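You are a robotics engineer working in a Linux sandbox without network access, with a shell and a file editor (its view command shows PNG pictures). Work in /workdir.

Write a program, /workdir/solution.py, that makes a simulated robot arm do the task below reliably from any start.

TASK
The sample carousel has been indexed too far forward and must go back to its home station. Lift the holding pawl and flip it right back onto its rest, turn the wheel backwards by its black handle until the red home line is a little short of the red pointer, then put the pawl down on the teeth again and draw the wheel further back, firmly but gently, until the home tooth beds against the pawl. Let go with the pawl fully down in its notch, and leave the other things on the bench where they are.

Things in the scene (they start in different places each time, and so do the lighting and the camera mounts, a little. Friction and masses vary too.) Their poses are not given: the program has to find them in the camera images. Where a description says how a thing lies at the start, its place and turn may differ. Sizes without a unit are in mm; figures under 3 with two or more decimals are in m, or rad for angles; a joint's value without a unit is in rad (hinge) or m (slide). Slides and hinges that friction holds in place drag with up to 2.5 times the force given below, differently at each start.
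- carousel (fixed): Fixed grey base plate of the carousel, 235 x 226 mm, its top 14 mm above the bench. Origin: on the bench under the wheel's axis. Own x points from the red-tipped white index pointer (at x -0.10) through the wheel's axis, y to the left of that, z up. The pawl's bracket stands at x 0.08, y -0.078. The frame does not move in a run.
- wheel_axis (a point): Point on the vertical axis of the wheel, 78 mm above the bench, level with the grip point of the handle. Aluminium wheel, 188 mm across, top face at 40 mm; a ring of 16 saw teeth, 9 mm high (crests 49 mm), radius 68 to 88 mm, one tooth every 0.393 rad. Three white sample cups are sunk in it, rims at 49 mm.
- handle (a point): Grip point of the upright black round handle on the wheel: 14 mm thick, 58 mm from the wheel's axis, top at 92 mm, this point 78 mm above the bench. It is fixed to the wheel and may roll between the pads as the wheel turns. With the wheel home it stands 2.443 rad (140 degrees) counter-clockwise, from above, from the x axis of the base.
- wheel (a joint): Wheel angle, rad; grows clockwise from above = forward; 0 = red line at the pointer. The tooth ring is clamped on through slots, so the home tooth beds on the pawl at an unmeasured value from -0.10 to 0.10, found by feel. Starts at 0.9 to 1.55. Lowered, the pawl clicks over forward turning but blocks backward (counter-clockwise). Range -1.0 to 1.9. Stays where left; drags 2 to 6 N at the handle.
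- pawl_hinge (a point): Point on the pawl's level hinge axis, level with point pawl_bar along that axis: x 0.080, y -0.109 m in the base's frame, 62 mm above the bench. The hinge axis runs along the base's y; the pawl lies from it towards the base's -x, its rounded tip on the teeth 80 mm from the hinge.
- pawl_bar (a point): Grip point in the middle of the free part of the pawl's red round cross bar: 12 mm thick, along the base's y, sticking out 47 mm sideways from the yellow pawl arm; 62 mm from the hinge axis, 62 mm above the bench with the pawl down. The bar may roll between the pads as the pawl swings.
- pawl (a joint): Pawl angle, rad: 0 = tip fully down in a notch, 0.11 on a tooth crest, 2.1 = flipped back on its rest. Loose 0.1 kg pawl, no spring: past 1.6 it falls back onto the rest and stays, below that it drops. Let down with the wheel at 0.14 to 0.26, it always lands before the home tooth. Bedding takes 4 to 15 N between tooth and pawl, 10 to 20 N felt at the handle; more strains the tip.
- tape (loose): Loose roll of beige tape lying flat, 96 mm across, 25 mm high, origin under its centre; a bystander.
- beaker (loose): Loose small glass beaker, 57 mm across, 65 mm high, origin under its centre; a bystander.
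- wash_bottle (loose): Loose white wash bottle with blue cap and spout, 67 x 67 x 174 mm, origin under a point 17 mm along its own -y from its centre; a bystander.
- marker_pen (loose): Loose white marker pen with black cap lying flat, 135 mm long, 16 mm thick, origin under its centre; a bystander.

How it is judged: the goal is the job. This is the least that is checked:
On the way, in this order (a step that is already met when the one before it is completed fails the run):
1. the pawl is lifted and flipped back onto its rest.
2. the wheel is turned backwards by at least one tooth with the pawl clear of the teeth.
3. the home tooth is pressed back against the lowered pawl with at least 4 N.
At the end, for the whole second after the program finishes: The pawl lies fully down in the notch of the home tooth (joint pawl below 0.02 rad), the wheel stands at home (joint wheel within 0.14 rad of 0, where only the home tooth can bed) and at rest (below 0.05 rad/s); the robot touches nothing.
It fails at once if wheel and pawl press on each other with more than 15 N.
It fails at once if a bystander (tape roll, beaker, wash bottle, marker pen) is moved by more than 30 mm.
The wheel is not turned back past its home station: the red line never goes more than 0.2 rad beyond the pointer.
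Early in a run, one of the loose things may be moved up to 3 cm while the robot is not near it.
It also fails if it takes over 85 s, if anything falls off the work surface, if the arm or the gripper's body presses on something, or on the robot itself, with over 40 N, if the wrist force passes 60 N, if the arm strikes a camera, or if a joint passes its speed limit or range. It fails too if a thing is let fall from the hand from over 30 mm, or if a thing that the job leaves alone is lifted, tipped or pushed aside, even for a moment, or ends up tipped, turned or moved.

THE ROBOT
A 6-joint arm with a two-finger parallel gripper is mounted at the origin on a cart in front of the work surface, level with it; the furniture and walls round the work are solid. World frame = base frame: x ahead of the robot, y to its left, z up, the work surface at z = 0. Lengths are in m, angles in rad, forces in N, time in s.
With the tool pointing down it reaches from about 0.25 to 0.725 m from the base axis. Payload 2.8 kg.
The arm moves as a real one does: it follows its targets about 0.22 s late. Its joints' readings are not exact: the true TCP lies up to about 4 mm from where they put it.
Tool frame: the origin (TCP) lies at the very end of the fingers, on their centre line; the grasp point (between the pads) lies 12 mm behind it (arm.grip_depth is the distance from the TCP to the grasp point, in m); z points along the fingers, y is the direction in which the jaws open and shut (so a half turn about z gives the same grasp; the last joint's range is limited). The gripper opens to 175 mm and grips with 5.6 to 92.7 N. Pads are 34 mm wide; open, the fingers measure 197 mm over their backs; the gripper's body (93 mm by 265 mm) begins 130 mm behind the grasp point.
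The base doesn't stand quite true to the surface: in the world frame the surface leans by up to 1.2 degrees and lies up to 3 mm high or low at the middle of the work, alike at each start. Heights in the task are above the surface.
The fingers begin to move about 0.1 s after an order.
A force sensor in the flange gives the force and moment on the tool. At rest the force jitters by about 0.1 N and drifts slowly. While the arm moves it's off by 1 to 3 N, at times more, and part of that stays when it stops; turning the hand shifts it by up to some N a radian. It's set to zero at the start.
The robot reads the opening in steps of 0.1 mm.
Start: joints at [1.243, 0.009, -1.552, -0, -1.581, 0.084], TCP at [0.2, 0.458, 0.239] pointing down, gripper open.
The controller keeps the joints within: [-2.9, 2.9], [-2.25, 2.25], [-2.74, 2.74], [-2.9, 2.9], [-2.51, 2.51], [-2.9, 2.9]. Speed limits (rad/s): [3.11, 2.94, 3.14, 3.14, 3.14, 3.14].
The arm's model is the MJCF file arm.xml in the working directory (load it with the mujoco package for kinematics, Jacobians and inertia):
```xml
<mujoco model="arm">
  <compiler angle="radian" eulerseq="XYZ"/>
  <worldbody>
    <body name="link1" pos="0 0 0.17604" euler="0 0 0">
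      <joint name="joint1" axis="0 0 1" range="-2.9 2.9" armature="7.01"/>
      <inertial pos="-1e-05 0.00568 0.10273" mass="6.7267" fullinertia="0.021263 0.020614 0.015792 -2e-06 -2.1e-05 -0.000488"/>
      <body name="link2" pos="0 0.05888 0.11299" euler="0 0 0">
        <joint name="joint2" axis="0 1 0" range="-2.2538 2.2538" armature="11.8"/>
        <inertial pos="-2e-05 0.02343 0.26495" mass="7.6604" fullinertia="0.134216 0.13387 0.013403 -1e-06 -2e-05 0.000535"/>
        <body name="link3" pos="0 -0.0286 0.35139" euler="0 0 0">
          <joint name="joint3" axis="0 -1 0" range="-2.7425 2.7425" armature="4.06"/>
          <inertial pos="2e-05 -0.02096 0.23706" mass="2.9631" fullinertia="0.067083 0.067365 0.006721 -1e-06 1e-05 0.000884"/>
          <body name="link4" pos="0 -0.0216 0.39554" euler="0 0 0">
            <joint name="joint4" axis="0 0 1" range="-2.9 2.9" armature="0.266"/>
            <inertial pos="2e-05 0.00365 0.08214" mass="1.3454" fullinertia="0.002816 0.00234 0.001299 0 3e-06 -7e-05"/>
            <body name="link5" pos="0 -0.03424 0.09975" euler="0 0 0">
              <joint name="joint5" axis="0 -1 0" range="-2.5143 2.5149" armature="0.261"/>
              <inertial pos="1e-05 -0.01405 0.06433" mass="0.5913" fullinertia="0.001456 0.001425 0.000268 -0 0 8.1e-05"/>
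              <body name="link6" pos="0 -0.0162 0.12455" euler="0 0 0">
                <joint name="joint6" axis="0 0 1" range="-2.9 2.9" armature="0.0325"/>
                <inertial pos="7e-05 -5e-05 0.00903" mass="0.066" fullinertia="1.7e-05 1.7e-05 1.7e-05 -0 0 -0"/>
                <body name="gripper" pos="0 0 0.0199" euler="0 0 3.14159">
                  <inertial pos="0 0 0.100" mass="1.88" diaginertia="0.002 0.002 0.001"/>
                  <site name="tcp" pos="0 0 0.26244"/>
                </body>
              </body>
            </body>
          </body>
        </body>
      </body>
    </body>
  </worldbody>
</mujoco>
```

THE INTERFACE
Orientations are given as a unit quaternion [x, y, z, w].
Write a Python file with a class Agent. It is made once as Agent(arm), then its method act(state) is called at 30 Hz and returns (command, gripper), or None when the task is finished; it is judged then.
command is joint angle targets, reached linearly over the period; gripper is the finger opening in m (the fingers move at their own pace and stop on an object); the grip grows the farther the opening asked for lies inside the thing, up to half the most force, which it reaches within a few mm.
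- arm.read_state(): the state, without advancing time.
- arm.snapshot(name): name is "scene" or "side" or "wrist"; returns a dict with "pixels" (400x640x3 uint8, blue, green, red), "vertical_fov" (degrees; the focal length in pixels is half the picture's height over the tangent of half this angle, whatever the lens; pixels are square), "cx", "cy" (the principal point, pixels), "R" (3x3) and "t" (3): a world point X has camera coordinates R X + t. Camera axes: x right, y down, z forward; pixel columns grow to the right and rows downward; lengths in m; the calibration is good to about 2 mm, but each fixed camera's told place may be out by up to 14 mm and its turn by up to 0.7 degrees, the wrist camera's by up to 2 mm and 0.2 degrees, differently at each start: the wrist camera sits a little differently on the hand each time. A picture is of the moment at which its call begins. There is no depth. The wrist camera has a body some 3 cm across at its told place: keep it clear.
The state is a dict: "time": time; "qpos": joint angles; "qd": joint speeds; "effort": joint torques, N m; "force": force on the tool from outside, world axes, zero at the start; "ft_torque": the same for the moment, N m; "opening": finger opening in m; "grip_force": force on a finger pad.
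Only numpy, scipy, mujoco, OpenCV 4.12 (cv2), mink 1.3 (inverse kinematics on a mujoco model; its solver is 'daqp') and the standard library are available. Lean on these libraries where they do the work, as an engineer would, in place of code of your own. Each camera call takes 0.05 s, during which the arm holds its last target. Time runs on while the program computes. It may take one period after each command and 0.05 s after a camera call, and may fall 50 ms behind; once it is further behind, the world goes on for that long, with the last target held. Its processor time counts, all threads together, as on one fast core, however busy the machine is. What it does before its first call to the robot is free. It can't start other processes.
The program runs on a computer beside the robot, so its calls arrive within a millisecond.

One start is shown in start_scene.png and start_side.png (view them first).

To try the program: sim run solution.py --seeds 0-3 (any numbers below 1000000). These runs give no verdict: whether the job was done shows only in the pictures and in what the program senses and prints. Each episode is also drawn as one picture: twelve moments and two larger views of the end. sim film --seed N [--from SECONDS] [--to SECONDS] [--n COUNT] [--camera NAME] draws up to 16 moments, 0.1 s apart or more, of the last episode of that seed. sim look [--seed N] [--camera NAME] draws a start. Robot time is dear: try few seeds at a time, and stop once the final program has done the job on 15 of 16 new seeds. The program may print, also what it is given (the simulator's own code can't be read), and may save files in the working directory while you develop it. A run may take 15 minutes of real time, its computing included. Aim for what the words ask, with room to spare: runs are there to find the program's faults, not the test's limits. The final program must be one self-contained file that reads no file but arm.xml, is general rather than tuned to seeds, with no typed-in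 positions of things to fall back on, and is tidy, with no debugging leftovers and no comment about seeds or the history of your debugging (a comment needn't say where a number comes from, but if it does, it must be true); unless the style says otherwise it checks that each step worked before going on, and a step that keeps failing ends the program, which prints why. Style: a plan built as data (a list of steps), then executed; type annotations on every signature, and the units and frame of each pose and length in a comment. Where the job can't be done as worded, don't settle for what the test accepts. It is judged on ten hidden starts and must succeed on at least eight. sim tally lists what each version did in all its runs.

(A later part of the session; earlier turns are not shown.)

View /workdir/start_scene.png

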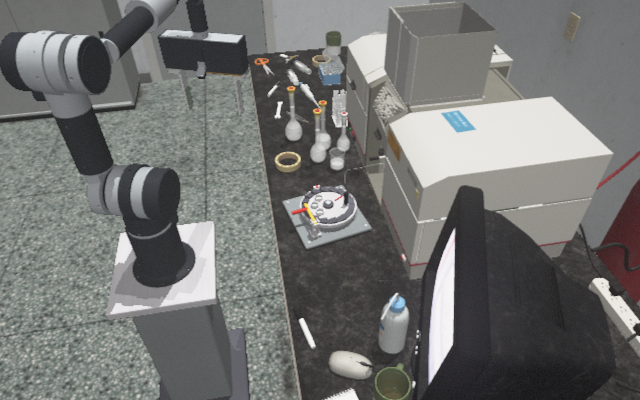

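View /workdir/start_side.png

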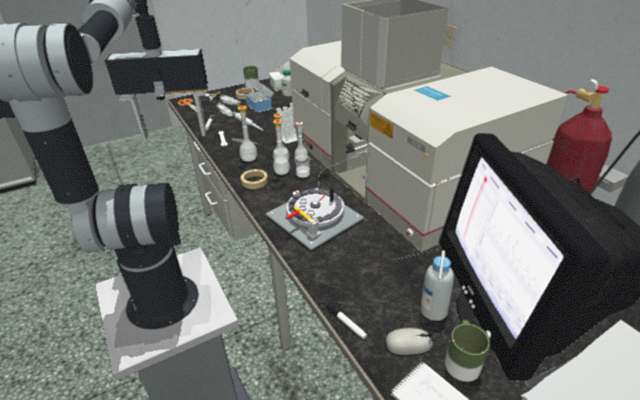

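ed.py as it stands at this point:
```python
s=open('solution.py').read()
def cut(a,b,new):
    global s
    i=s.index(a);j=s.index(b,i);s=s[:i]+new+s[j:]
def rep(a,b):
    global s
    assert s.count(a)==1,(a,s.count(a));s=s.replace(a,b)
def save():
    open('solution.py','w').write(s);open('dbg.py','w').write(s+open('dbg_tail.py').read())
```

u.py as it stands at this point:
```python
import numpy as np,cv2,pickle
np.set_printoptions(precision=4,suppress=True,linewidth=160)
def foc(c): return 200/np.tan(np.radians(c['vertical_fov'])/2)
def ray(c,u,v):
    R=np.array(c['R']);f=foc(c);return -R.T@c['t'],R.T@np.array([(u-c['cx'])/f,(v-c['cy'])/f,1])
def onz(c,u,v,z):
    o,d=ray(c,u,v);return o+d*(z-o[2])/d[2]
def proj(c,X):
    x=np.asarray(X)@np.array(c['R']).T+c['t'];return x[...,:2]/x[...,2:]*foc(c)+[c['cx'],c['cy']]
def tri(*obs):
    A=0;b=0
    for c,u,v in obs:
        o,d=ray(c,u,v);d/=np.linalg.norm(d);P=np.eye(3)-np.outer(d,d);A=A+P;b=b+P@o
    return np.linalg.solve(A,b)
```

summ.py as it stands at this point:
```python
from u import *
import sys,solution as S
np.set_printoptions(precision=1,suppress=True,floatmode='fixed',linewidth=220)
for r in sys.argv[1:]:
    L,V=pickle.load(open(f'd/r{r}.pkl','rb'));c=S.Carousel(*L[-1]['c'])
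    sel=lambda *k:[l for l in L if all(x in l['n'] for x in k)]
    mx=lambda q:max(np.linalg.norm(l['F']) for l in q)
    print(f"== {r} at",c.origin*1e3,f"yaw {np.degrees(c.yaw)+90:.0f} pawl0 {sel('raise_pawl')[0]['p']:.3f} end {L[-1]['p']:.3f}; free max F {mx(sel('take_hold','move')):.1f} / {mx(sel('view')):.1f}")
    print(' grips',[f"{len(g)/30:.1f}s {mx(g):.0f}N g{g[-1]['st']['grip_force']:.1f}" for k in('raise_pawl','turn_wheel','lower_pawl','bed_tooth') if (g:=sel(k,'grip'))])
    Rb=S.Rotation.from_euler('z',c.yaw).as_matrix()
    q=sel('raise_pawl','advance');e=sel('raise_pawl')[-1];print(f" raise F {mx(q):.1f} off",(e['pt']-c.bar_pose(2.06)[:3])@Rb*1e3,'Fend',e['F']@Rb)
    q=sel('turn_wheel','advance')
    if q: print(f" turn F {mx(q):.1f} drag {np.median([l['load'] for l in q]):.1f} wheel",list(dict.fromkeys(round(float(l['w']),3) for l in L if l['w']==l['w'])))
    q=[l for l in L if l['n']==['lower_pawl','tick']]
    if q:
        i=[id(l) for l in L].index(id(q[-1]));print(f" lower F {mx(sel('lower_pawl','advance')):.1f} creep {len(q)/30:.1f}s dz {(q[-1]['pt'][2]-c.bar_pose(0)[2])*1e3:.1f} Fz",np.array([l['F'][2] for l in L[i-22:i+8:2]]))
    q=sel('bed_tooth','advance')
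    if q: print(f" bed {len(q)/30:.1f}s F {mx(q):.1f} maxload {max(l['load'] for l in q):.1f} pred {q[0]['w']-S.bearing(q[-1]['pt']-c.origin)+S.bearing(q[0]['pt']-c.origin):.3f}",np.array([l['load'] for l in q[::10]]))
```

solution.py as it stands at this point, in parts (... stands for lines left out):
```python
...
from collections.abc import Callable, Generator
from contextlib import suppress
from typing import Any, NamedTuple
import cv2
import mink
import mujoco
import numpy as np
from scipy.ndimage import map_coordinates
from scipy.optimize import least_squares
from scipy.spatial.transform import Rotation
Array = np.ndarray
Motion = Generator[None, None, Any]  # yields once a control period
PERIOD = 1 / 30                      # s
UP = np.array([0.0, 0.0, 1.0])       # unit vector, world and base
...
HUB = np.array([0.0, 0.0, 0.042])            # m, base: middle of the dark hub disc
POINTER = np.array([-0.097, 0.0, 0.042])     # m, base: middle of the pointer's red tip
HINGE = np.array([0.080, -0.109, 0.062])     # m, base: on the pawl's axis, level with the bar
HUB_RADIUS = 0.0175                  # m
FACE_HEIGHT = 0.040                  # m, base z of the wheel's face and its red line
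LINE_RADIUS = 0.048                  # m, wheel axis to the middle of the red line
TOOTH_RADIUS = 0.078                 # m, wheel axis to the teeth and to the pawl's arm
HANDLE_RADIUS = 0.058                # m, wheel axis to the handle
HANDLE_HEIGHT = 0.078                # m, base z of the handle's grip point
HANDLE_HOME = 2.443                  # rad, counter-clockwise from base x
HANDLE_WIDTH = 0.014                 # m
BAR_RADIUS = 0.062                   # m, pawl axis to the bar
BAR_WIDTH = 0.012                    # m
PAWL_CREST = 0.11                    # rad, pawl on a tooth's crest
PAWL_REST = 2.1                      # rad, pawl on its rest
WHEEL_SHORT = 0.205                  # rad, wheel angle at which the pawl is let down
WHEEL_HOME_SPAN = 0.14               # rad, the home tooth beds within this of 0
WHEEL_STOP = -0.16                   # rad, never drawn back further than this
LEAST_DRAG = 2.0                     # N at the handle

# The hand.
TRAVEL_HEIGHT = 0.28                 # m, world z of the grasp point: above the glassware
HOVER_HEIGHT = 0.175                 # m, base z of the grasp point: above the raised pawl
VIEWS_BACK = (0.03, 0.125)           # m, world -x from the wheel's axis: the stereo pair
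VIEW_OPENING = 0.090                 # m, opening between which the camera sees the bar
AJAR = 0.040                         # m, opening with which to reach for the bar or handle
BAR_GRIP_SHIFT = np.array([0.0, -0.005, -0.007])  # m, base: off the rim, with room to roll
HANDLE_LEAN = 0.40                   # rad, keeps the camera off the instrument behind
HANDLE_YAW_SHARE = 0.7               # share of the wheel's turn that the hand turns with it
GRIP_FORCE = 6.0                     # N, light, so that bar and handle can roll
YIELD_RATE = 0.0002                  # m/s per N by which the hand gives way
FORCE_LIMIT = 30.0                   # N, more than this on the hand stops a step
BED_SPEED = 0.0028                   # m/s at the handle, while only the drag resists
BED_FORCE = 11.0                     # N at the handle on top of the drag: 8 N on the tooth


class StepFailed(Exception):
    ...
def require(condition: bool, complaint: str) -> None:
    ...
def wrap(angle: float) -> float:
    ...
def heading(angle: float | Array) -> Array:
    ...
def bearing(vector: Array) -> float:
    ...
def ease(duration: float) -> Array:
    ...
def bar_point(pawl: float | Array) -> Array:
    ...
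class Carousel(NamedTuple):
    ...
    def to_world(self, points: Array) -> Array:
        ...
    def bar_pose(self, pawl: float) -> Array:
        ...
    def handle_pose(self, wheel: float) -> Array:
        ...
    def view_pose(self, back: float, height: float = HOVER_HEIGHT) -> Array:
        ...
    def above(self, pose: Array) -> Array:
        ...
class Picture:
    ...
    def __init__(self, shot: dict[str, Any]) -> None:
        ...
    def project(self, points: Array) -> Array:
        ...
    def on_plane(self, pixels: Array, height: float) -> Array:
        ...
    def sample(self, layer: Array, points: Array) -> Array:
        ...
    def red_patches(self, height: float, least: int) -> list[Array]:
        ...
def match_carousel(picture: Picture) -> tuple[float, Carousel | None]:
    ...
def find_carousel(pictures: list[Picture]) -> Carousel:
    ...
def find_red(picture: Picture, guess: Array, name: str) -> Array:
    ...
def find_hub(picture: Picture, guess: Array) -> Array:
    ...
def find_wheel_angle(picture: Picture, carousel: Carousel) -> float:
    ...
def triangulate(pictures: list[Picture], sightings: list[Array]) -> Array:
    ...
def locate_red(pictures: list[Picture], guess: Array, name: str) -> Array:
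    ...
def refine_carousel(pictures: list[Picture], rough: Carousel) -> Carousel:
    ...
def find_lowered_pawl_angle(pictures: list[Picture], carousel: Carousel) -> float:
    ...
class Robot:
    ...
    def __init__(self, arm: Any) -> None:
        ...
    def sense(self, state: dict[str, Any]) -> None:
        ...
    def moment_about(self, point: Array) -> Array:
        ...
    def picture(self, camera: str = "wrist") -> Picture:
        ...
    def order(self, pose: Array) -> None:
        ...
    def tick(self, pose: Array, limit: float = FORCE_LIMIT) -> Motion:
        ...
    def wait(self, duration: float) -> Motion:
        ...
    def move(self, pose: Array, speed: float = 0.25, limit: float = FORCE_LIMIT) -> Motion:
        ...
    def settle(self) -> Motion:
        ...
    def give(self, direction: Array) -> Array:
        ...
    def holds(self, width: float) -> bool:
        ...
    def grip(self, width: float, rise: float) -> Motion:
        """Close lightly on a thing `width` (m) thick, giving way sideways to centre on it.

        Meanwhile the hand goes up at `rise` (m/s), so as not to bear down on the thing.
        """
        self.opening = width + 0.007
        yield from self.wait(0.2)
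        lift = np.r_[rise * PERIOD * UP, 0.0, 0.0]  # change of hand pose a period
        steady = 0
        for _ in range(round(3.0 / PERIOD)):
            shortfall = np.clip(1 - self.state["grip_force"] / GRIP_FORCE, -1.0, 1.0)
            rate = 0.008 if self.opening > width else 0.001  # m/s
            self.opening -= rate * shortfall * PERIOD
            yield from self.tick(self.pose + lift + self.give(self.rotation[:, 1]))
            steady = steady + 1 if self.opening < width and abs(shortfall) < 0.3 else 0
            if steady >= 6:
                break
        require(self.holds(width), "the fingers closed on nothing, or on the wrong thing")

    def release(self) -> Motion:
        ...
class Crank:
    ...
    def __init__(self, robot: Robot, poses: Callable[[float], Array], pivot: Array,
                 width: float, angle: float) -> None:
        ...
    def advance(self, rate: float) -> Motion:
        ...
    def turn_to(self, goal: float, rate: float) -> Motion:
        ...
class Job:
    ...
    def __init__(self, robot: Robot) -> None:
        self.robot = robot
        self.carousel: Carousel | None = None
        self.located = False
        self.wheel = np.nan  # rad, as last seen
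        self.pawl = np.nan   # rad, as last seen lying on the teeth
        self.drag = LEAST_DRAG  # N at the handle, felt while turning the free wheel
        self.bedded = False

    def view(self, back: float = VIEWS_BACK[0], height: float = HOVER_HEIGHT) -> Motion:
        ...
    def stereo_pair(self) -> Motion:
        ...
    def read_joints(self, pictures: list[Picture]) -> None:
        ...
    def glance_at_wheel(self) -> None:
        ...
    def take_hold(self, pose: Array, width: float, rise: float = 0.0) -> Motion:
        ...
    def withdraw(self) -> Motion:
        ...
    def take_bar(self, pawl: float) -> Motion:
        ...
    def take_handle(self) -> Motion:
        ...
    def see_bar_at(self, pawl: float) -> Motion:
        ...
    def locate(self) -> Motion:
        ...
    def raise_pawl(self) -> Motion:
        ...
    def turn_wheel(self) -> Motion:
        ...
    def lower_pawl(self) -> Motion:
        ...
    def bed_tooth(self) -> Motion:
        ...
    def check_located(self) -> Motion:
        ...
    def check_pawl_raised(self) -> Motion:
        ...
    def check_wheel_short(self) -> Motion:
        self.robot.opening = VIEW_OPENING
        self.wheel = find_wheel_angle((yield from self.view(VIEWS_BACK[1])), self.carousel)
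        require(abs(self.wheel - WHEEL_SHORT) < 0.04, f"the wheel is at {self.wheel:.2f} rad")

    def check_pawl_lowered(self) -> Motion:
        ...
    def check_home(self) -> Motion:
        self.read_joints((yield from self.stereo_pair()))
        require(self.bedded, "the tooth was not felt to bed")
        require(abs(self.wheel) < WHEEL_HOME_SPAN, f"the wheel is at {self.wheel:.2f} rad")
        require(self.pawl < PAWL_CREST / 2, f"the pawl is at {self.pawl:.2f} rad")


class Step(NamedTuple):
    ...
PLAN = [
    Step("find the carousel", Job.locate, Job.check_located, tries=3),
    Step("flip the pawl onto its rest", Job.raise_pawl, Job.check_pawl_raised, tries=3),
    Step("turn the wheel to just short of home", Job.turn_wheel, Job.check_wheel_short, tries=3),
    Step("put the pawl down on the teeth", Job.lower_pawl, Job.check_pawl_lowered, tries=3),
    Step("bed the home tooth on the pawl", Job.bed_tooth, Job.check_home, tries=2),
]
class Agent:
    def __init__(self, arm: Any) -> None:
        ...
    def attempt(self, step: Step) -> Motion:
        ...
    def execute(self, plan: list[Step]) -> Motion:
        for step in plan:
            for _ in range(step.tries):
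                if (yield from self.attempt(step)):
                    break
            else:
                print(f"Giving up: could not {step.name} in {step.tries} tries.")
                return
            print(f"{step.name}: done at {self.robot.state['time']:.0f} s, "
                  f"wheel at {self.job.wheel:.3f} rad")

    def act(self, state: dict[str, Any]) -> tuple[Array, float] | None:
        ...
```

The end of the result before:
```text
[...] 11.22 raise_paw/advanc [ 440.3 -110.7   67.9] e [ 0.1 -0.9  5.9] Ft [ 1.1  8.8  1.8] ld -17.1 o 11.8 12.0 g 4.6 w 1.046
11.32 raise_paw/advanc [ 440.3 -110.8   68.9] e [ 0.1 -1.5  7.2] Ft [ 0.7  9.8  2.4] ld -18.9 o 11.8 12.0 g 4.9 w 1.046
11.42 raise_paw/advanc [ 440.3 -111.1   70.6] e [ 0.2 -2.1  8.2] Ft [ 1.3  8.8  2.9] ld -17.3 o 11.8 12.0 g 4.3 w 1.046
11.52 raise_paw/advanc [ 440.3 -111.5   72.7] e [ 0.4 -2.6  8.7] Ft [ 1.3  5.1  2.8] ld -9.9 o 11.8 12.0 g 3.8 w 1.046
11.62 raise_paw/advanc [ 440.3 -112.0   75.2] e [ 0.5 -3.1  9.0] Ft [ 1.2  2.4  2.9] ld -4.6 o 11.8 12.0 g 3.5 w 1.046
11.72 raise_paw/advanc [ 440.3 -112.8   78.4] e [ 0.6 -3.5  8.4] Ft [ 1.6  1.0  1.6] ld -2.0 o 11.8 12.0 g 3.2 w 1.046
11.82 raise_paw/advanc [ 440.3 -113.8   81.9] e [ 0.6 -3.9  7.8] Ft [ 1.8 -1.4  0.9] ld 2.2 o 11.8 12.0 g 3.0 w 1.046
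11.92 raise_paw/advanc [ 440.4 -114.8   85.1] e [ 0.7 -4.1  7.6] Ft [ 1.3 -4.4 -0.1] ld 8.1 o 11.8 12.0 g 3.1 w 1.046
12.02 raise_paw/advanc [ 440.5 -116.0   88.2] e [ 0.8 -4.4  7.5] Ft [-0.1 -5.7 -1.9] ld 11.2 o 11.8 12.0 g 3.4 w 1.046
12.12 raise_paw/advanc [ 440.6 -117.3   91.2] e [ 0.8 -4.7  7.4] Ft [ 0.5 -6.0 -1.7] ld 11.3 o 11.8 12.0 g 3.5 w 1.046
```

```bash
cd /workdir; python - <<'E'
from ed import *
rep('''        for _ in range(round(3.0 / PERIOD)):
            shortfall = np.clip(1 - self.state["grip_force"] / GRIP_FORCE, -1.0, 1.0)
            rate = 0.008 if self.opening > width else 0.001  # m/s
''','''        for _ in range(round(4.5 / PERIOD)):
            shortfall = np.clip(1 - self.pinch() / GRIP_FORCE, -1.0, 1.0)
            free = self.opening > width and np.linalg.norm(self.force) < 8.0
            rate = 0.008 if free else 0.001  # m/s
''')
cut('    def holds','    def grip(','''    def pinch(self) -> float:
        """Force (N) on the less loaded pad."""
        return self.state["grip_force"] - abs(self.force @ self.rotation[:, 1]) / 2

''')
rep('self.opening < width and abs(shortfall)','abs(shortfall)')
rep('''require(self.holds(width), "the''','''require(self.pinch() > 2.0 and abs(self.state["opening"] - width) < 0.003,
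                "the''')
cut('WHEEL_SHORT =','WHEEL_HOME','''WHEEL_SHORT = 0.21                   # rad, wheel angle aimed at before the pawl is let down
WHEEL_SHORT_RANGE = (0.155, 0.245)   # rad, accepted: the pawl lands before the home tooth
''')
rep('''        require(abs(self.wheel - WHEEL_SHORT) < 0.04,''','''        least, most = WHEEL_SHORT_RANGE
        require(least < self.wheel < most,''')
save()
from u import *
rows=[]
X,Y=np.meshgrid(np.arange(.70,.33,-.001),np.arange(.5,-.45,-.001),indexing='ij')
for r in (2,3,5):
    L,V=pickle.load(open(f'd/r{r}.pkl','rb'));row=[]
    for a,b in ((3,-2),(4,-1)):
        g=[cv2.remap(cv2.cvtColor(V[i][2]['pixels'],6),proj(V[i][2],np.stack([X,Y,X*0+.015],-1)).astype(np.float32),None,1) for i in (a,b)]
        row.append(np.dstack([g[0],g[0],g[1]]))
    rows.append(np.hstack(row))
cv2.imwrite('m.png',np.vstack(rows))
E
for s in 15 28; do sim run dbg.py --seeds $s; sim tally | tail -2; done; python summ.py 8 9
```

View /workdir/m.png

```text
seed 15: ran (59.63 s)
  peaks (forces smoothed over 0.04 s; joint_speed as a share of its limit): {'wrist_N': 17.64, 'joint_speed': 0.35}
  printed:
    find the carousel: done at 6 s, wheel at 1.262 rad
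    flip the pawl onto its rest: done at 17 s, wheel at 1.262 rad
    turn the wheel to just short of home: done at 29 s, wheel at 0.198 rad
    put the pawl down on the teeth: done at 41 s, wheel at 0.198 rad
    bedded with 13.9 N at the handle, of which 3.8 N is drag
    bed the home tooth on the pawl: done at 58 s, wheel at -0.080 rad
    log 8 Carousel(origin=array([0.52347644, 0.19661683, 0.00171573]), yaw=-1.223238503602512) 0.01863316180478326
seed 15 drawn, picture: /workdir/pics/film_11_15.png
1 run
version 7, dbg.py: 1 runs, on seeds 15; peak wrist force 18 N, highest fall 0 mm, largest shift of a thing to be left alone 1 mm
The program as it stands hasn't run.
seed 28: ran (57.12 s, 0.05 s of it while the program computed)
  peaks (forces smoothed over 0.04 s; joint_speed as a share of its limit): {'wrist_N': 18.62, 'joint_speed': 0.29}
  printed:
    find the carousel: done at 6 s, wheel at 0.951 rad
    flip the pawl onto its rest: done at 17 s, wheel at 0.951 rad
    turn the wheel to just short of home: done at 28 s, wheel at 0.202 rad
    put the pawl down on the teeth: done at 40 s, wheel at 0.202 rad
    bedded with 16.1 N at the handle, of which 4.8 N is drag
    bed the home tooth on the pawl: done at 56 s, wheel at -0.035 rad
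    log 9 Carousel(origin=array([5.28507771e-01, 1.71600627e-01, 2.64066367e-04]), yaw=-1.7889132170077229) -0.013870452267368997
seed 28 drawn, picture: /workdir/pics/film_12_28.png
1 run
version 7, dbg.py: 2 runs, on seeds 15,28; peak wrist force 19 N, highest fall 0 mm, largest shift of a thing to be left alone 1 mm
The program as it stands hasn't run.
== 8 at [523.5 196.6   1.7] yaw 20 pawl0 0.070 end 0.019; free max F 3.4 / 4.9
 grips ['1.8s 9N g9.6', '1.6s 7N g8.8', '1.7s 5N g7.2', '1.7s 8N g8.0']
 raise F 11.1 off [ 0.7 -0.2 10.3] Fend [-1.6  2.4  1.0]
 turn F 18.2 drag 3.6 wheel [1.262, 1.221, 0.325, 0.205, 0.198, 0.19, -0.08]
 lower F 11.9 creep 2.1s dz 8.4 Fz [ 0.9  1.1  0.6  1.0  0.6  0.6  0.5  0.7  1.0  1.2  1.0  3.7  5.7  7.2 -0.5]
 bed 8.1s F 14.3 maxload 14.0 pred -0.072 [ 1.3  2.0  4.9  4.0  4.0  4.4  3.9  4.1  3.7  3.7  4.5  3.7  3.8  3.6  3.7  3.6  3.6  3.4  3.7  7.1 10.4 12.2 12.7 13.4 14.0]
== 9 at [528.5 171.6   0.3] yaw -12 pawl0 0.044 end -0.014; free max F 3.1 / 4.1
 grips ['1.9s 8N g8.0', '1.5s 6N g8.7', '1.7s 2N g6.7', '1.5s 4N g8.7']
 raise F 16.1 off [ 3.6 -0.0 -2.9] Fend [-4.5  0.0  4.0]
 turn F 16.9 drag 4.6 wheel [0.951, 0.939, 0.326, 0.221, 0.202, 0.215, -0.035]
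 lower F 6.4 creep 2.5s dz 10.1 Fz [ 1.0  1.0  0.9  0.6  0.7  0.5  0.6  0.5  0.7  0.5  0.5  1.8  5.1  7.7 -0.3]
 bed 7.1s F 19.0 maxload 16.3 pred -0.036 [ 4.5  5.0  4.7  4.3  4.6  4.9  4.4  4.3  4.6  4.1  4.4  4.8  5.0  5.1  4.7  4.5  4.5  5.7 10.4 13.7 15.3 16.1]
```

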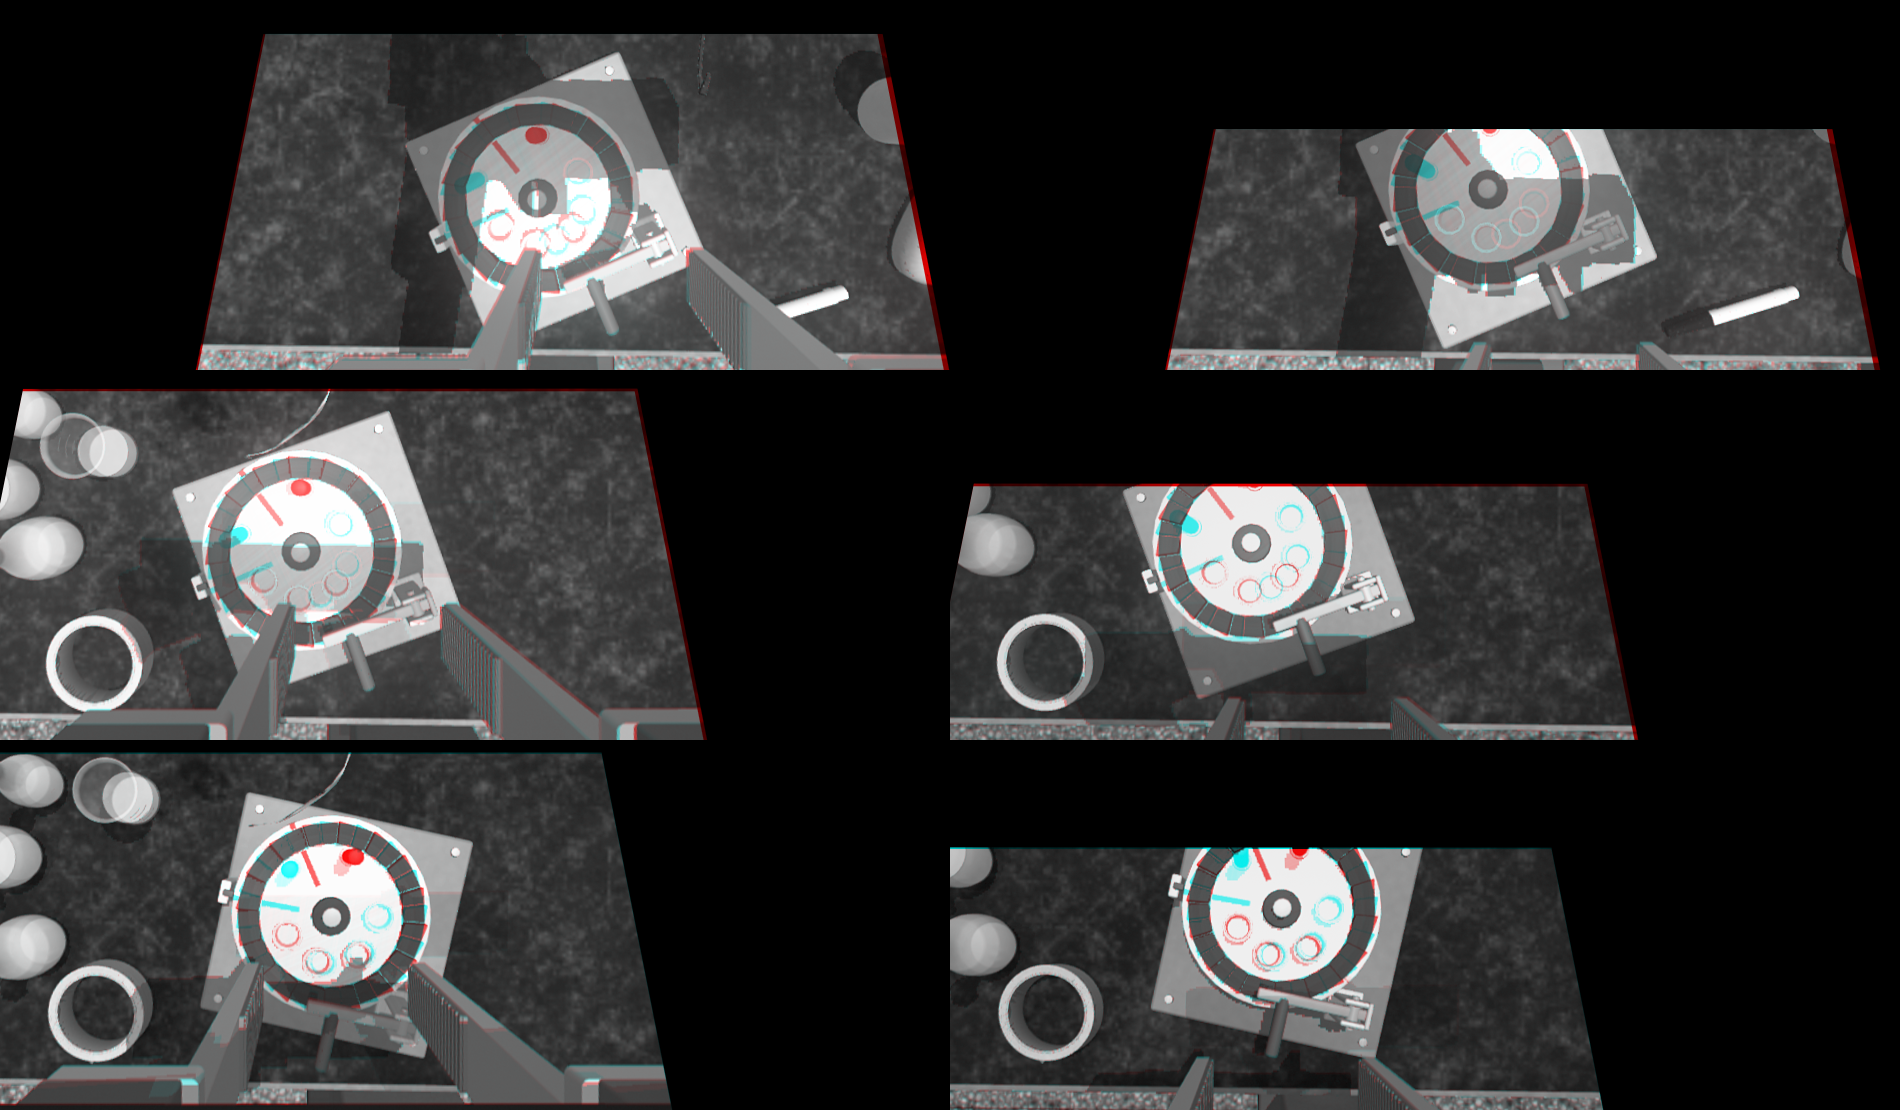

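```bash
cd /workdir; python - <<'E'
from ed import *
rep('GRIP_FORCE = 6.0','GRIP_FORCE = 5.0')
rep('''                  f"wheel at {self.job.wheel:.3f} rad")
''','''                  f"wheel at {self.job.wheel:.3f} rad")
        print(f"Finished, with the pawl seen at {self.job.pawl:.2f} rad.")
''')
rep('''        self.wheel = np.nan  # rad, as last seen
        self.pawl = np.nan   #''','''        self.wheel = np.nan     # rad, as last seen
        self.pawl = np.nan      #''')
save()
E
sed -n '20,62p;/^class Robot/,$p' solution.py; sim run solution.py --seeds 1000-1005
```

```text
from scipy.spatial.transform import Rotation

Array = np.ndarray
Motion = Generator[None, None, Any]  # yields once a control period

PERIOD = 1 / 30                      # s
UP = np.array([0.0, 0.0, 1.0])       # unit vector, world and base

# The carousel.
HUB = np.array([0.0, 0.0, 0.042])            # m, base: middle of the dark hub disc
POINTER = np.array([-0.097, 0.0, 0.042])     # m, base: middle of the pointer's red tip
HINGE = np.array([0.080, -0.109, 0.062])     # m, base: on the pawl's axis, level with the bar
HUB_RADIUS = 0.0175                  # m
FACE_HEIGHT = 0.040                  # m, base z of the wheel's face and its red line
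LINE_RADIUS = 0.048                  # m, wheel axis to the middle of the red line
TOOTH_RADIUS = 0.078                 # m, wheel axis to the teeth and to the pawl's arm
HANDLE_RADIUS = 0.058                # m, wheel axis to the handle
HANDLE_HEIGHT = 0.078                # m, base z of the handle's grip point
HANDLE_HOME = 2.443                  # rad, counter-clockwise from base x
HANDLE_WIDTH = 0.014                 # m
BAR_RADIUS = 0.062                   # m, pawl axis to the bar
BAR_WIDTH = 0.012                    # m
PAWL_CREST = 0.11                    # rad, pawl on a tooth's crest
PAWL_REST = 2.1                      # rad, pawl on its rest
WHEEL_SHORT = 0.21                   # rad, wheel angle aimed at before the pawl is let down
WHEEL_SHORT_RANGE = (0.155, 0.245)   # rad, accepted: the pawl lands before the home tooth
WHEEL_HOME_SPAN = 0.14               # rad, the home tooth beds within this of 0
WHEEL_STOP = -0.16                   # rad, never drawn back further than this
LEAST_DRAG = 2.0                     # N at the handle

# The hand.
TRAVEL_HEIGHT = 0.28                 # m, world z of the grasp point: above the glassware
HOVER_HEIGHT = 0.175                 # m, base z of the grasp point: above the raised pawl
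VIEWS_BACK = (0.03, 0.125)           # m, world -x from the wheel's axis: the stereo pair
VIEW_OPENING = 0.090                 # m, opening between which the camera sees the bar
AJAR = 0.040                         # m, opening with which to reach for the bar or handle
BAR_GRIP_SHIFT = np.array([0.0, -0.005, -0.007])  # m, base: off the rim, with room to roll
HANDLE_LEAN = 0.40                   # rad, keeps the camera off the instrument behind
HANDLE_YAW_SHARE = 0.7               # share of the wheel's turn that the hand turns with it
GRIP_FORCE = 5.0                     # N, light, so that bar and handle can roll
YIELD_RATE = 0.0002                  # m/s per N by which the hand gives way
FORCE_LIMIT = 30.0                   # N, more than this on the hand stops a step
BED_SPEED = 0.0028                   # m/s at the handle, while only the drag resists
class Robot:
    """Hand-pose control of the arm, with a tared force sensor."""

    def __init__(self, arm: Any) -> None:
        self.arm = arm
        model = mujoco.MjModel.from_xml_path("arm.xml")
        self.target = mink.Configuration(model)
        self.actual = mink.Configuration(model)
        self.task = mink.FrameTask("tcp", "site", position_cost=1.0, orientation_cost=1.0)
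        self.tool_bias = np.zeros((3, 2))   # columns N and N m, tool axes
        self.world_bias = np.zeros((3, 2))  # columns N and N m, world axes
        self.tares: list[tuple[Array, Array]] = []  # tool rotation and reading, hand free
        self.sense(arm.read_state())
        self.target.update(self.state["qpos"])
        self.pose = np.r_[self.point, bearing(self.rotation[:, 0]), 0.0]  # hand pose ordered
        self.opening = float(self.state["opening"])                       # m, ordered

    def sense(self, state: dict[str, Any]) -> None:
        self.state = state
        self.actual.update(state["qpos"])
        tcp = self.actual.data.site("tcp")
        self.rotation = tcp.xmat.reshape(3, 3).copy()                      # tool to world
        self.point = tcp.xpos - self.arm.grip_depth * self.rotation[:, 2]  # m, world
        self.reading = np.c_[state["force"], state["ft_torque"]]
        wrench = self.reading - self.rotation @ self.tool_bias - self.world_bias
        self.force, self.torque = wrench.T  # N and N m at the flange, world axes

    def moment_about(self, point: Array) -> Array:
        """Moment on the hand (N m, world axes) about a point (m, world)."""
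        return self.torque + np.cross(self.actual.data.body("gripper").xpos - point, self.force)

    def picture(self, camera: str = "wrist") -> Picture:
        return Picture(self.arm.snapshot(camera))

    def order(self, pose: Array) -> None:
        """Make a hand pose close to the last one the arm's target."""
        self.pose = pose
        rotation = Rotation.from_euler("ZYX", [pose[3], -pose[4], np.pi]).as_matrix()
        tcp = pose[:3] + self.arm.grip_depth * rotation[:, 2]  # m, world
        self.task.set_target(
            mink.SE3.from_rotation_and_translation(mink.SO3.from_matrix(rotation), tcp))
        for _ in range(2):
            step = mink.solve_ik(self.target, [self.task], 1.0, "daqp", damping=1e-6)
            self.target.integrate_inplace(step, 1.0)

    def tick(self, pose: Array, limit: float = FORCE_LIMIT) -> Motion:
        """Order a hand pose for one period; fail on a force above `limit` (N)."""
        self.order(pose)
        yield
        felt = np.linalg.norm(self.force)
        require(felt < limit, f"the hand met {felt:.0f} N")

    def wait(self, duration: float) -> Motion:
        for _ in range(round(duration / PERIOD)):
            yield

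    def move(self, pose: Array, speed: float = 0.25, limit: float = FORCE_LIMIT) -> Motion:
        """Go straight to a hand pose at less than `speed` (m/s) on average."""
        start, change = self.pose, pose - self.pose
        duration = 0.3 + max(np.linalg.norm(change[:3]) / speed, abs(change[3:]).max() / 0.8)
        for share in ease(duration):
            yield from self.tick(start + share * change, limit)

    def settle(self) -> Motion:
        """With the hand free: let the arm come to rest, and tare the force sensor.

        Part of the sensor's bias turns with the hand; it is fitted to all tares so far.
        """
        yield from self.wait(0.45)
        readings = []
        for _ in range(6):
            yield
            readings.append(self.reading)
        self.tares.append((self.rotation, np.mean(readings, axis=0)))
        rotations, means = (np.array(column) for column in zip(*self.tares))
        design = (rotations - rotations.mean(axis=0)).reshape(-1, 3)
        shifts = (means - means.mean(axis=0)).reshape(-1, 2)
        self.tool_bias = np.linalg.solve(design.T @ design + 0.01 * np.eye(3), design.T @ shifts)
        self.world_bias = means[-1] - self.rotation @ self.tool_bias
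        self.sense(self.state)

    def give(self, direction: Array) -> Array:
        """Change of hand pose that gives way for one period along a world direction."""
        unit = direction / np.linalg.norm(direction)
        return np.r_[unit * (self.force @ unit) * YIELD_RATE * PERIOD, 0.0, 0.0]

    def pinch(self) -> float:
        """Force (N) on the less loaded pad."""
        return self.state["grip_force"] - abs(self.force @ self.rotation[:, 1]) / 2

    def grip(self, width: float, rise: float) -> Motion:
        """Close lightly on a thing `width` (m) thick, giving way sideways to centre on it.

        Meanwhile the hand goes up at `rise` (m/s), so as not to bear down on the thing.
        """
        self.opening = width + 0.007
        yield from self.wait(0.2)
        lift = np.r_[rise * PERIOD * UP, 0.0, 0.0]  # change of hand pose a period
        steady = 0
        for _ in range(round(4.5 / PERIOD)):
            shortfall = np.clip(1 - self.pinch() / GRIP_FORCE, -1.0, 1.0)
            free = self.opening > width and np.linalg.norm(self.force) < 8.0
            rate = 0.008 if free else 0.001  # m/s
            self.opening -= rate * shortfall * PERIOD
            yield from self.tick(self.pose + lift + self.give(self.rotation[:, 1]))
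            steady = steady + 1 if abs(shortfall) < 0.3 else 0
            if steady >= 6:
                break
        require(self.pinch() > 2.0 and abs(self.state["opening"] - width) < 0.003,
                "the fingers closed on nothing, or on the wrong thing")

    def release(self) -> Motion:
        self.opening = max(self.opening, AJAR)
        yield from self.wait(0.4)


class Crank:
    """A gripped round pin, the handle or the bar, that the hand carries round a fixed axis."""

    def __init__(self, robot: Robot, poses: Callable[[float], Array], pivot: Array,
                 width: float, angle: float) -> None:
        self.robot = robot
        self.poses = poses  # hand pose at a joint angle (rad)
        self.pivot = pivot  # m, world: centre of the grasp point's circle
        self.width = width  # m
        self.angle = angle  # rad, joint angle as ordered
        self.moments = [robot.moment_about(pivot)[2]]  # N m about world z, one a period

    def advance(self, rate: float) -> Motion:
        """Turn at `rate` (rad/s) for one period, giving way to radial force.

        A level pin rolls up or down the more loaded pad; the hand follows that too.
        """
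        robot, step = self.robot, rate * PERIOD
        outward = (robot.point - self.pivot) / np.linalg.norm(robot.point - self.pivot)
        change = self.poses(self.angle + step) - self.poses(self.angle) + robot.give(outward)
        if outward[2] > 0.1:
            change[2] += abs(step) * self.width / 2 * np.tanh(robot.force @ outward / 4.0)
        self.angle += step
        yield from robot.tick(robot.pose + change)
        self.moments.append(robot.moment_about(self.pivot)[2])
        require(robot.state["opening"] > self.width - 0.003, "the grip was lost")

    def turn_to(self, goal: float, rate: float) -> Motion:
        """Turn to `goal` (rad) at up to `rate` (rad/s), more slowly the more it resists."""
        patience = 2.0 + 2 * abs(goal - self.angle) / rate  # s
        for elapsed in np.arange(PERIOD, patience, PERIOD):
            left = goal - self.angle
            if abs(left) < 0.002:
                return
            freedom = np.clip(2.2 - np.linalg.norm(self.robot.force) / 10.0, 0.0, 1.0)
            pace = min(rate * freedom, rate * elapsed / 0.6, np.sqrt(3 * rate * abs(left)))
            yield from self.advance(np.sign(left) * pace)
        raise StepFailed("it is too stiff to turn")


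# ---------------------------------------------------------------- job

class Job:
    """What is known about the carousel, and the actions and checks of the plan."""

    def __init__(self, robot: Robot) -> None:
        self.robot = robot
        self.carousel: Carousel | None = None
        self.located = False
        self.wheel = np.nan     # rad, as last seen
        self.pawl = np.nan      # rad, as last seen lying on the teeth
        self.drag = LEAST_DRAG  # N at the handle, felt while turning the free wheel
        self.bedded = False

    def view(self, back: float = VIEWS_BACK[0], height: float = HOVER_HEIGHT) -> Motion:
        """Take a wrist picture from Carousel.view_pose(back, height)."""
        yield from self.robot.move(self.carousel.view_pose(back, height))
        yield from self.robot.settle()
        return self.robot.picture()

    def stereo_pair(self) -> Motion:
        """Take two wrist pictures of the carousel from different places."""
        self.robot.opening = VIEW_OPENING
        pictures = []
        for back in VIEWS_BACK:
            pictures.append((yield from self.view(back)))
        return pictures

    def read_joints(self, pictures: list[Picture]) -> None:
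        """Measure the wheel and the lowered pawl in a stereo pair."""
        self.wheel = find_wheel_angle(pictures[0], self.carousel)
        self.pawl = find_lowered_pawl_angle(pictures, self.carousel)

    def glance_at_wheel(self) -> None:
        """Measure the wheel while holding it, unless the fingers hide its line."""
        with suppress(StepFailed):
            self.wheel = find_wheel_angle(self.robot.picture(), self.carousel)

    def take_hold(self, pose: Array, width: float, rise: float = 0.0) -> Motion:
        """Come down to a hand pose and grip a thing `width` (m) thick, rising at `rise` (m/s)."""
        self.robot.opening = AJAR
        yield from self.robot.move(self.carousel.above(pose))
        yield from self.robot.move(pose, speed=0.12, limit=12.0)
        yield from self.robot.settle()
        yield from self.robot.grip(width, rise)

    def withdraw(self) -> Motion:
        """Let go and rise clear of the carousel, unless the hand is up already."""
        if self.located and self.robot.pose[2] < self.carousel.origin[2] + HOVER_HEIGHT - 0.01:
            yield from self.robot.release()
            yield from self.robot.move(self.carousel.above(self.robot.pose), limit=np.inf)

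    def take_bar(self, pawl: float) -> Motion:
        """Grip the bar with the pawl at this angle (rad); return its Crank."""
        rise = 0.0015 if pawl <= PAWL_CREST else 0.0  # m/s, spares the tip on the teeth
        yield from self.take_hold(self.carousel.bar_pose(pawl), BAR_WIDTH, rise)
        pivot = self.carousel.to_world(HINGE + BAR_GRIP_SHIFT)  # m, world
        return Crank(self.robot, self.carousel.bar_pose, pivot, BAR_WIDTH, pawl)

    def take_handle(self) -> Motion:
        """Grip the handle and see where that has left the wheel; return its Crank."""
        yield from self.take_hold(self.carousel.handle_pose(self.wheel), HANDLE_WIDTH)
        self.glance_at_wheel()
        pivot = self.carousel.to_world(HANDLE_HEIGHT * UP)  # m, world
        return Crank(self.robot, self.carousel.handle_pose, pivot, HANDLE_WIDTH, self.wheel)

    def see_bar_at(self, pawl: float) -> Motion:
        """Check from above that the pawl's bar is where it is at this angle (rad)."""
        yield from self.robot.move(self.carousel.above(self.carousel.bar_pose(pawl)))
        yield from self.robot.wait(0.2)
        expected = self.carousel.to_world(bar_point(pawl))  # m, world
        seen = find_red(self.robot.picture(), expected, "pawl's bar")
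        offset = (seen - expected) @ heading(self.carousel.yaw)  # m, base x
        require(abs(offset) < 0.006, f"the pawl's bar is {1000 * offset:.0f} mm out of place")

    # Actions

    def locate(self) -> Motion:
        self.carousel = find_carousel([self.robot.picture(name) for name in ("scene", "side")])
        pose = self.robot.pose
        yield from self.robot.move(np.r_[pose[:2], TRAVEL_HEIGHT, pose[3:]])
        self.carousel = find_carousel([(yield from self.view(height=TRAVEL_HEIGHT))])
        pictures = yield from self.stereo_pair()
        self.carousel = refine_carousel(pictures, self.carousel)
        self.read_joints(pictures)
        self.located = True

    def raise_pawl(self) -> Motion:
        crank = yield from self.take_bar(np.clip(self.pawl, 0.0, PAWL_CREST))
        yield from crank.turn_to(PAWL_REST - 0.04, rate=0.5)
        yield from self.robot.wait(0.25)

    def turn_wheel(self) -> Motion:
        crank = yield from self.take_handle()
        for goal in (WHEEL_SHORT + 0.08, WHEEL_SHORT, WHEEL_SHORT):  # stop early, look, trim
            yield from crank.turn_to(crank.angle + goal - self.wheel, rate=0.4)
            yield from self.robot.wait(0.45)
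            self.drag = max(self.drag, -np.median(crank.moments) / HANDLE_RADIUS)
            self.wheel = goal
            self.glance_at_wheel()
            if abs(self.wheel - WHEEL_SHORT) < 0.02:
                break

    def lower_pawl(self) -> Motion:
        """Carry the pawl over, then creep down until the teeth are felt to bear it."""
        robot = self.robot
        crank = yield from self.take_bar(PAWL_REST)
        yield from crank.turn_to(PAWL_CREST + 0.18, rate=0.5)
        lowest = self.carousel.bar_pose(-0.05)[2]  # m, world z
        creep = np.r_[-0.004 * PERIOD * UP, 0.0, 0.0]  # change of hand pose a period
        lifts: list[float] = []  # N, upward on the hand
        while robot.pose[2] > lowest:
            yield from robot.tick(robot.pose + creep + robot.give(robot.rotation[:, 1]))
            lifts.append(robot.force[2])
            if len(lifts) > 10 and np.mean(lifts[-2:]) > min(np.median(lifts), 2.0) + 2.0:
                break

    def bed_tooth(self) -> Motion:
        """Draw the wheel back, ever more slowly as the load rises above its own drag."""
        robot = self.robot
        crank = yield from self.take_handle()
        start = bearing(robot.point - crank.pivot)  # rad, world
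        held = 0.0  # s under nearly the full load
        while held < 0.6:
            load = -np.mean(crank.moments[-3:]) / HANDLE_RADIUS  # N at the handle
            shortfall = np.clip(1 - (load - self.drag) / BED_FORCE, -1.0, 1.0)
            held += PERIOD * (shortfall < 0.15)
            yield from crank.advance(-shortfall * BED_SPEED / HANDLE_RADIUS)
            turned = wrap(bearing(robot.point - crank.pivot) - start)  # rad, backwards
            require(self.wheel - turned > WHEEL_STOP, "no tooth met the pawl")
        print(f"bedded with {load:.1f} N at the handle, of which {self.drag:.1f} N is drag")
        self.bedded = True

    # Checks

    def check_located(self) -> Motion:
        yield
        require(self.located, "the carousel's pose is not known")
        require(abs(self.pawl) < 2 * PAWL_CREST, "the pawl does not lie on the teeth")

    def check_pawl_raised(self) -> Motion:
        yield from self.see_bar_at(PAWL_REST)

    def check_wheel_short(self) -> Motion:
        self.robot.opening = VIEW_OPENING
        self.wheel = find_wheel_angle((yield from self.view(VIEWS_BACK[1])), self.carousel)
        least, most = WHEEL_SHORT_RANGE
        require(least < self.wheel < most, f"the wheel is at {self.wheel:.2f} rad")

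    def check_pawl_lowered(self) -> Motion:
        yield from self.see_bar_at(PAWL_CREST / 2)

    def check_home(self) -> Motion:
        self.read_joints((yield from self.stereo_pair()))
        require(self.bedded, "the tooth was not felt to bed")
        require(abs(self.wheel) < WHEEL_HOME_SPAN, f"the wheel is at {self.wheel:.2f} rad")
        require(self.pawl < PAWL_CREST / 2, f"the pawl is at {self.pawl:.2f} rad")


class Step(NamedTuple):
    name: str
    action: Callable[[Job], Motion]
    check: Callable[[Job], Motion]
    tries: int


PLAN = [
    Step("find the carousel", Job.locate, Job.check_located, tries=3),
    Step("flip the pawl onto its rest", Job.raise_pawl, Job.check_pawl_raised, tries=3),
    Step("turn the wheel to just short of home", Job.turn_wheel, Job.check_wheel_short, tries=3),
    Step("put the pawl down on the teeth", Job.lower_pawl, Job.check_pawl_lowered, tries=3),
    Step("bed the home tooth on the pawl", Job.bed_tooth, Job.check_home, tries=2),
]


class Agent:
    def __init__(self, arm: Any) -> None:
        self.robot = Robot(arm)
        self.job = Job(self.robot)
        self.routine = self.execute(PLAN)

    def attempt(self, step: Step) -> Motion:
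        """Act, let go and check; return whether the step's result is there."""
        try:
            yield from step.action(self.job)
        except StepFailed as failure:
            print(f"{step.name}: broke off, {failure}")
        yield from self.job.withdraw()
        try:
            yield from step.check(self.job)
        except StepFailed as failure:
            print(f"{step.name}: check failed, {failure}")
            return False
        return True

    def execute(self, plan: list[Step]) -> Motion:
        for step in plan:
            for _ in range(step.tries):
                if (yield from self.attempt(step)):
                    break
            else:
                print(f"Giving up: could not {step.name} in {step.tries} tries.")
                return
            print(f"{step.name}: done at {self.robot.state['time']:.0f} s, "
                  f"wheel at {self.job.wheel:.3f} rad")
        print(f"Finished, with the pawl seen at {self.job.pawl:.2f} rad.")

    def act(self, state: dict[str, Any]) -> tuple[Array, float] | None:
        """Joint targets (rad) and finger opening (m), or None when finished."""
        self.robot.sense(state)
        try:
            next(self.routine)
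        except StopIteration:
            return None
        return self.robot.target.q.copy(), float(self.robot.opening)
seed 1000: ran (60.83 s)
  peaks (forces smoothed over 0.04 s; joint_speed as a share of its limit): {'wrist_N': 18.93, 'joint_speed': 0.36}
  printed:
    find the carousel: done at 7 s, wheel at 1.236 rad
    flip the pawl onto its rest: done at 17 s, wheel at 1.236 rad
    turn the wheel to just short of home: done at 29 s, wheel at 0.198 rad
    put the pawl down on the teeth: done at 42 s, wheel at 0.198 rad
    bedded with 15.2 N at the handle, of which 5.2 N is drag
    bed the home tooth on the pawl: done at 59 s, wheel at -0.062 rad
    Finished, with the pawl seen at 0.02 rad.
seed 1001: ran (61.97 s)
  peaks (forces smoothed over 0.04 s; joint_speed as a share of its limit): {'wrist_N': 16.44, 'joint_speed': 0.37}
  printed:
    find the carousel: done at 7 s, wheel at 0.957 rad
    flip the pawl onto its rest: done at 18 s, wheel at 0.957 rad
    turn the wheel to just short of home: done at 29 s, wheel at 0.191 rad
    put the pawl down on the teeth: done at 42 s, wheel at 0.191 rad
    bedded with 14.3 N at the handle, of which 3.8 N is drag
    bed the home tooth on the pawl: done at 61 s, wheel at -0.063 rad
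    Finished, with the pawl seen at 0.01 rad.
seed 1002: ran (59.13 s)
  peaks (forces smoothed over 0.04 s; joint_speed as a share of its limit): {'wrist_N': 14.94, 'joint_speed': 0.36}
  printed:
    find the carousel: done at 7 s, wheel at 1.118 rad
    flip the pawl onto its rest: done at 17 s, wheel at 1.118 rad
    turn the wheel to just short of home: done at 29 s, wheel at 0.204 rad
    put the pawl down on the teeth: done at 42 s, wheel at 0.204 rad
    bedded with 15.7 N at the handle, of which 5.7 N is drag
    bed the home tooth on the pawl: done at 58 s, wheel at 0.011 rad
    Finished, with the pawl seen at 0.00 rad.
seed 1003: ran (59.37 s)
  peaks (forces smoothed over 0.04 s; joint_speed as a share of its limit): {'wrist_N': 15.69, 'joint_speed': 0.38}
  printed:
    find the carousel: done at 7 s, wheel at 1.368 rad
    flip the pawl onto its rest: done at 18 s, wheel at 1.368 rad
    turn the wheel to just short of home: done at 30 s, wheel at 0.195 rad
    put the pawl down on the teeth: done at 44 s, wheel at 0.195 rad
    bedded with 14.0 N at the handle, of which 4.1 N is drag
    bed the home tooth on the pawl: done at 58 s, wheel at 0.037 rad
    Finished, with the pawl seen at 0.01 rad.
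seed 1004: ran (58.9 s)
  peaks (forces smoothed over 0.04 s; joint_speed as a share of its limit): {'wrist_N': 15.31, 'joint_speed': 0.36}
  printed:
    find the carousel: done at 7 s, wheel at 1.291 rad
    flip the pawl onto its rest: done at 17 s, wheel at 1.291 rad
    turn the wheel to just short of home: done at 30 s, wheel at 0.200 rad
    put the pawl down on the teeth: done at 43 s, wheel at 0.200 rad
    bedded with 15.6 N at the handle, of which 5.6 N is drag
    bed the home tooth on the pawl: done at 58 s, wheel at 0.061 rad
    Finished, with the pawl seen at 0.02 rad.
seed 1005: ran (58.13 s)
  peaks (forces smoothed over 0.04 s; joint_speed as a share of its limit): {'wrist_N': 13.18, 'joint_speed': 0.4}
  printed:
    find the carousel: done at 6 s, wheel at 1.422 rad
    flip the pawl onto its rest: done at 17 s, wheel at 1.422 rad
    turn the wheel to just short of home: done at 30 s, wheel at 0.204 rad
    put the pawl down on the teeth: done at 44 s, wheel at 0.204 rad
    bedded with 12.6 N at the handle, of which 2.6 N is drag
    bed the home tooth on the pawl: done at 57 s, wheel at 0.086 rad
    Finished, with the pawl seen at -0.01 rad.
seed 1000 drawn, picture: /workdir/pics/film_18_1000.png
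seed 1001 drawn, picture: /workdir/pics/film_18_1001.png
seed 1002 drawn, picture: /workdir/pics/film_18_1002.png
seed 1003 drawn, picture: /workdir/pics/film_18_1003.png
seed 1004 drawn, picture: /workdir/pics/film_18_1004.png
seed 1005 drawn, picture: /workdir/pics/film_18_1005.png
6 run
```

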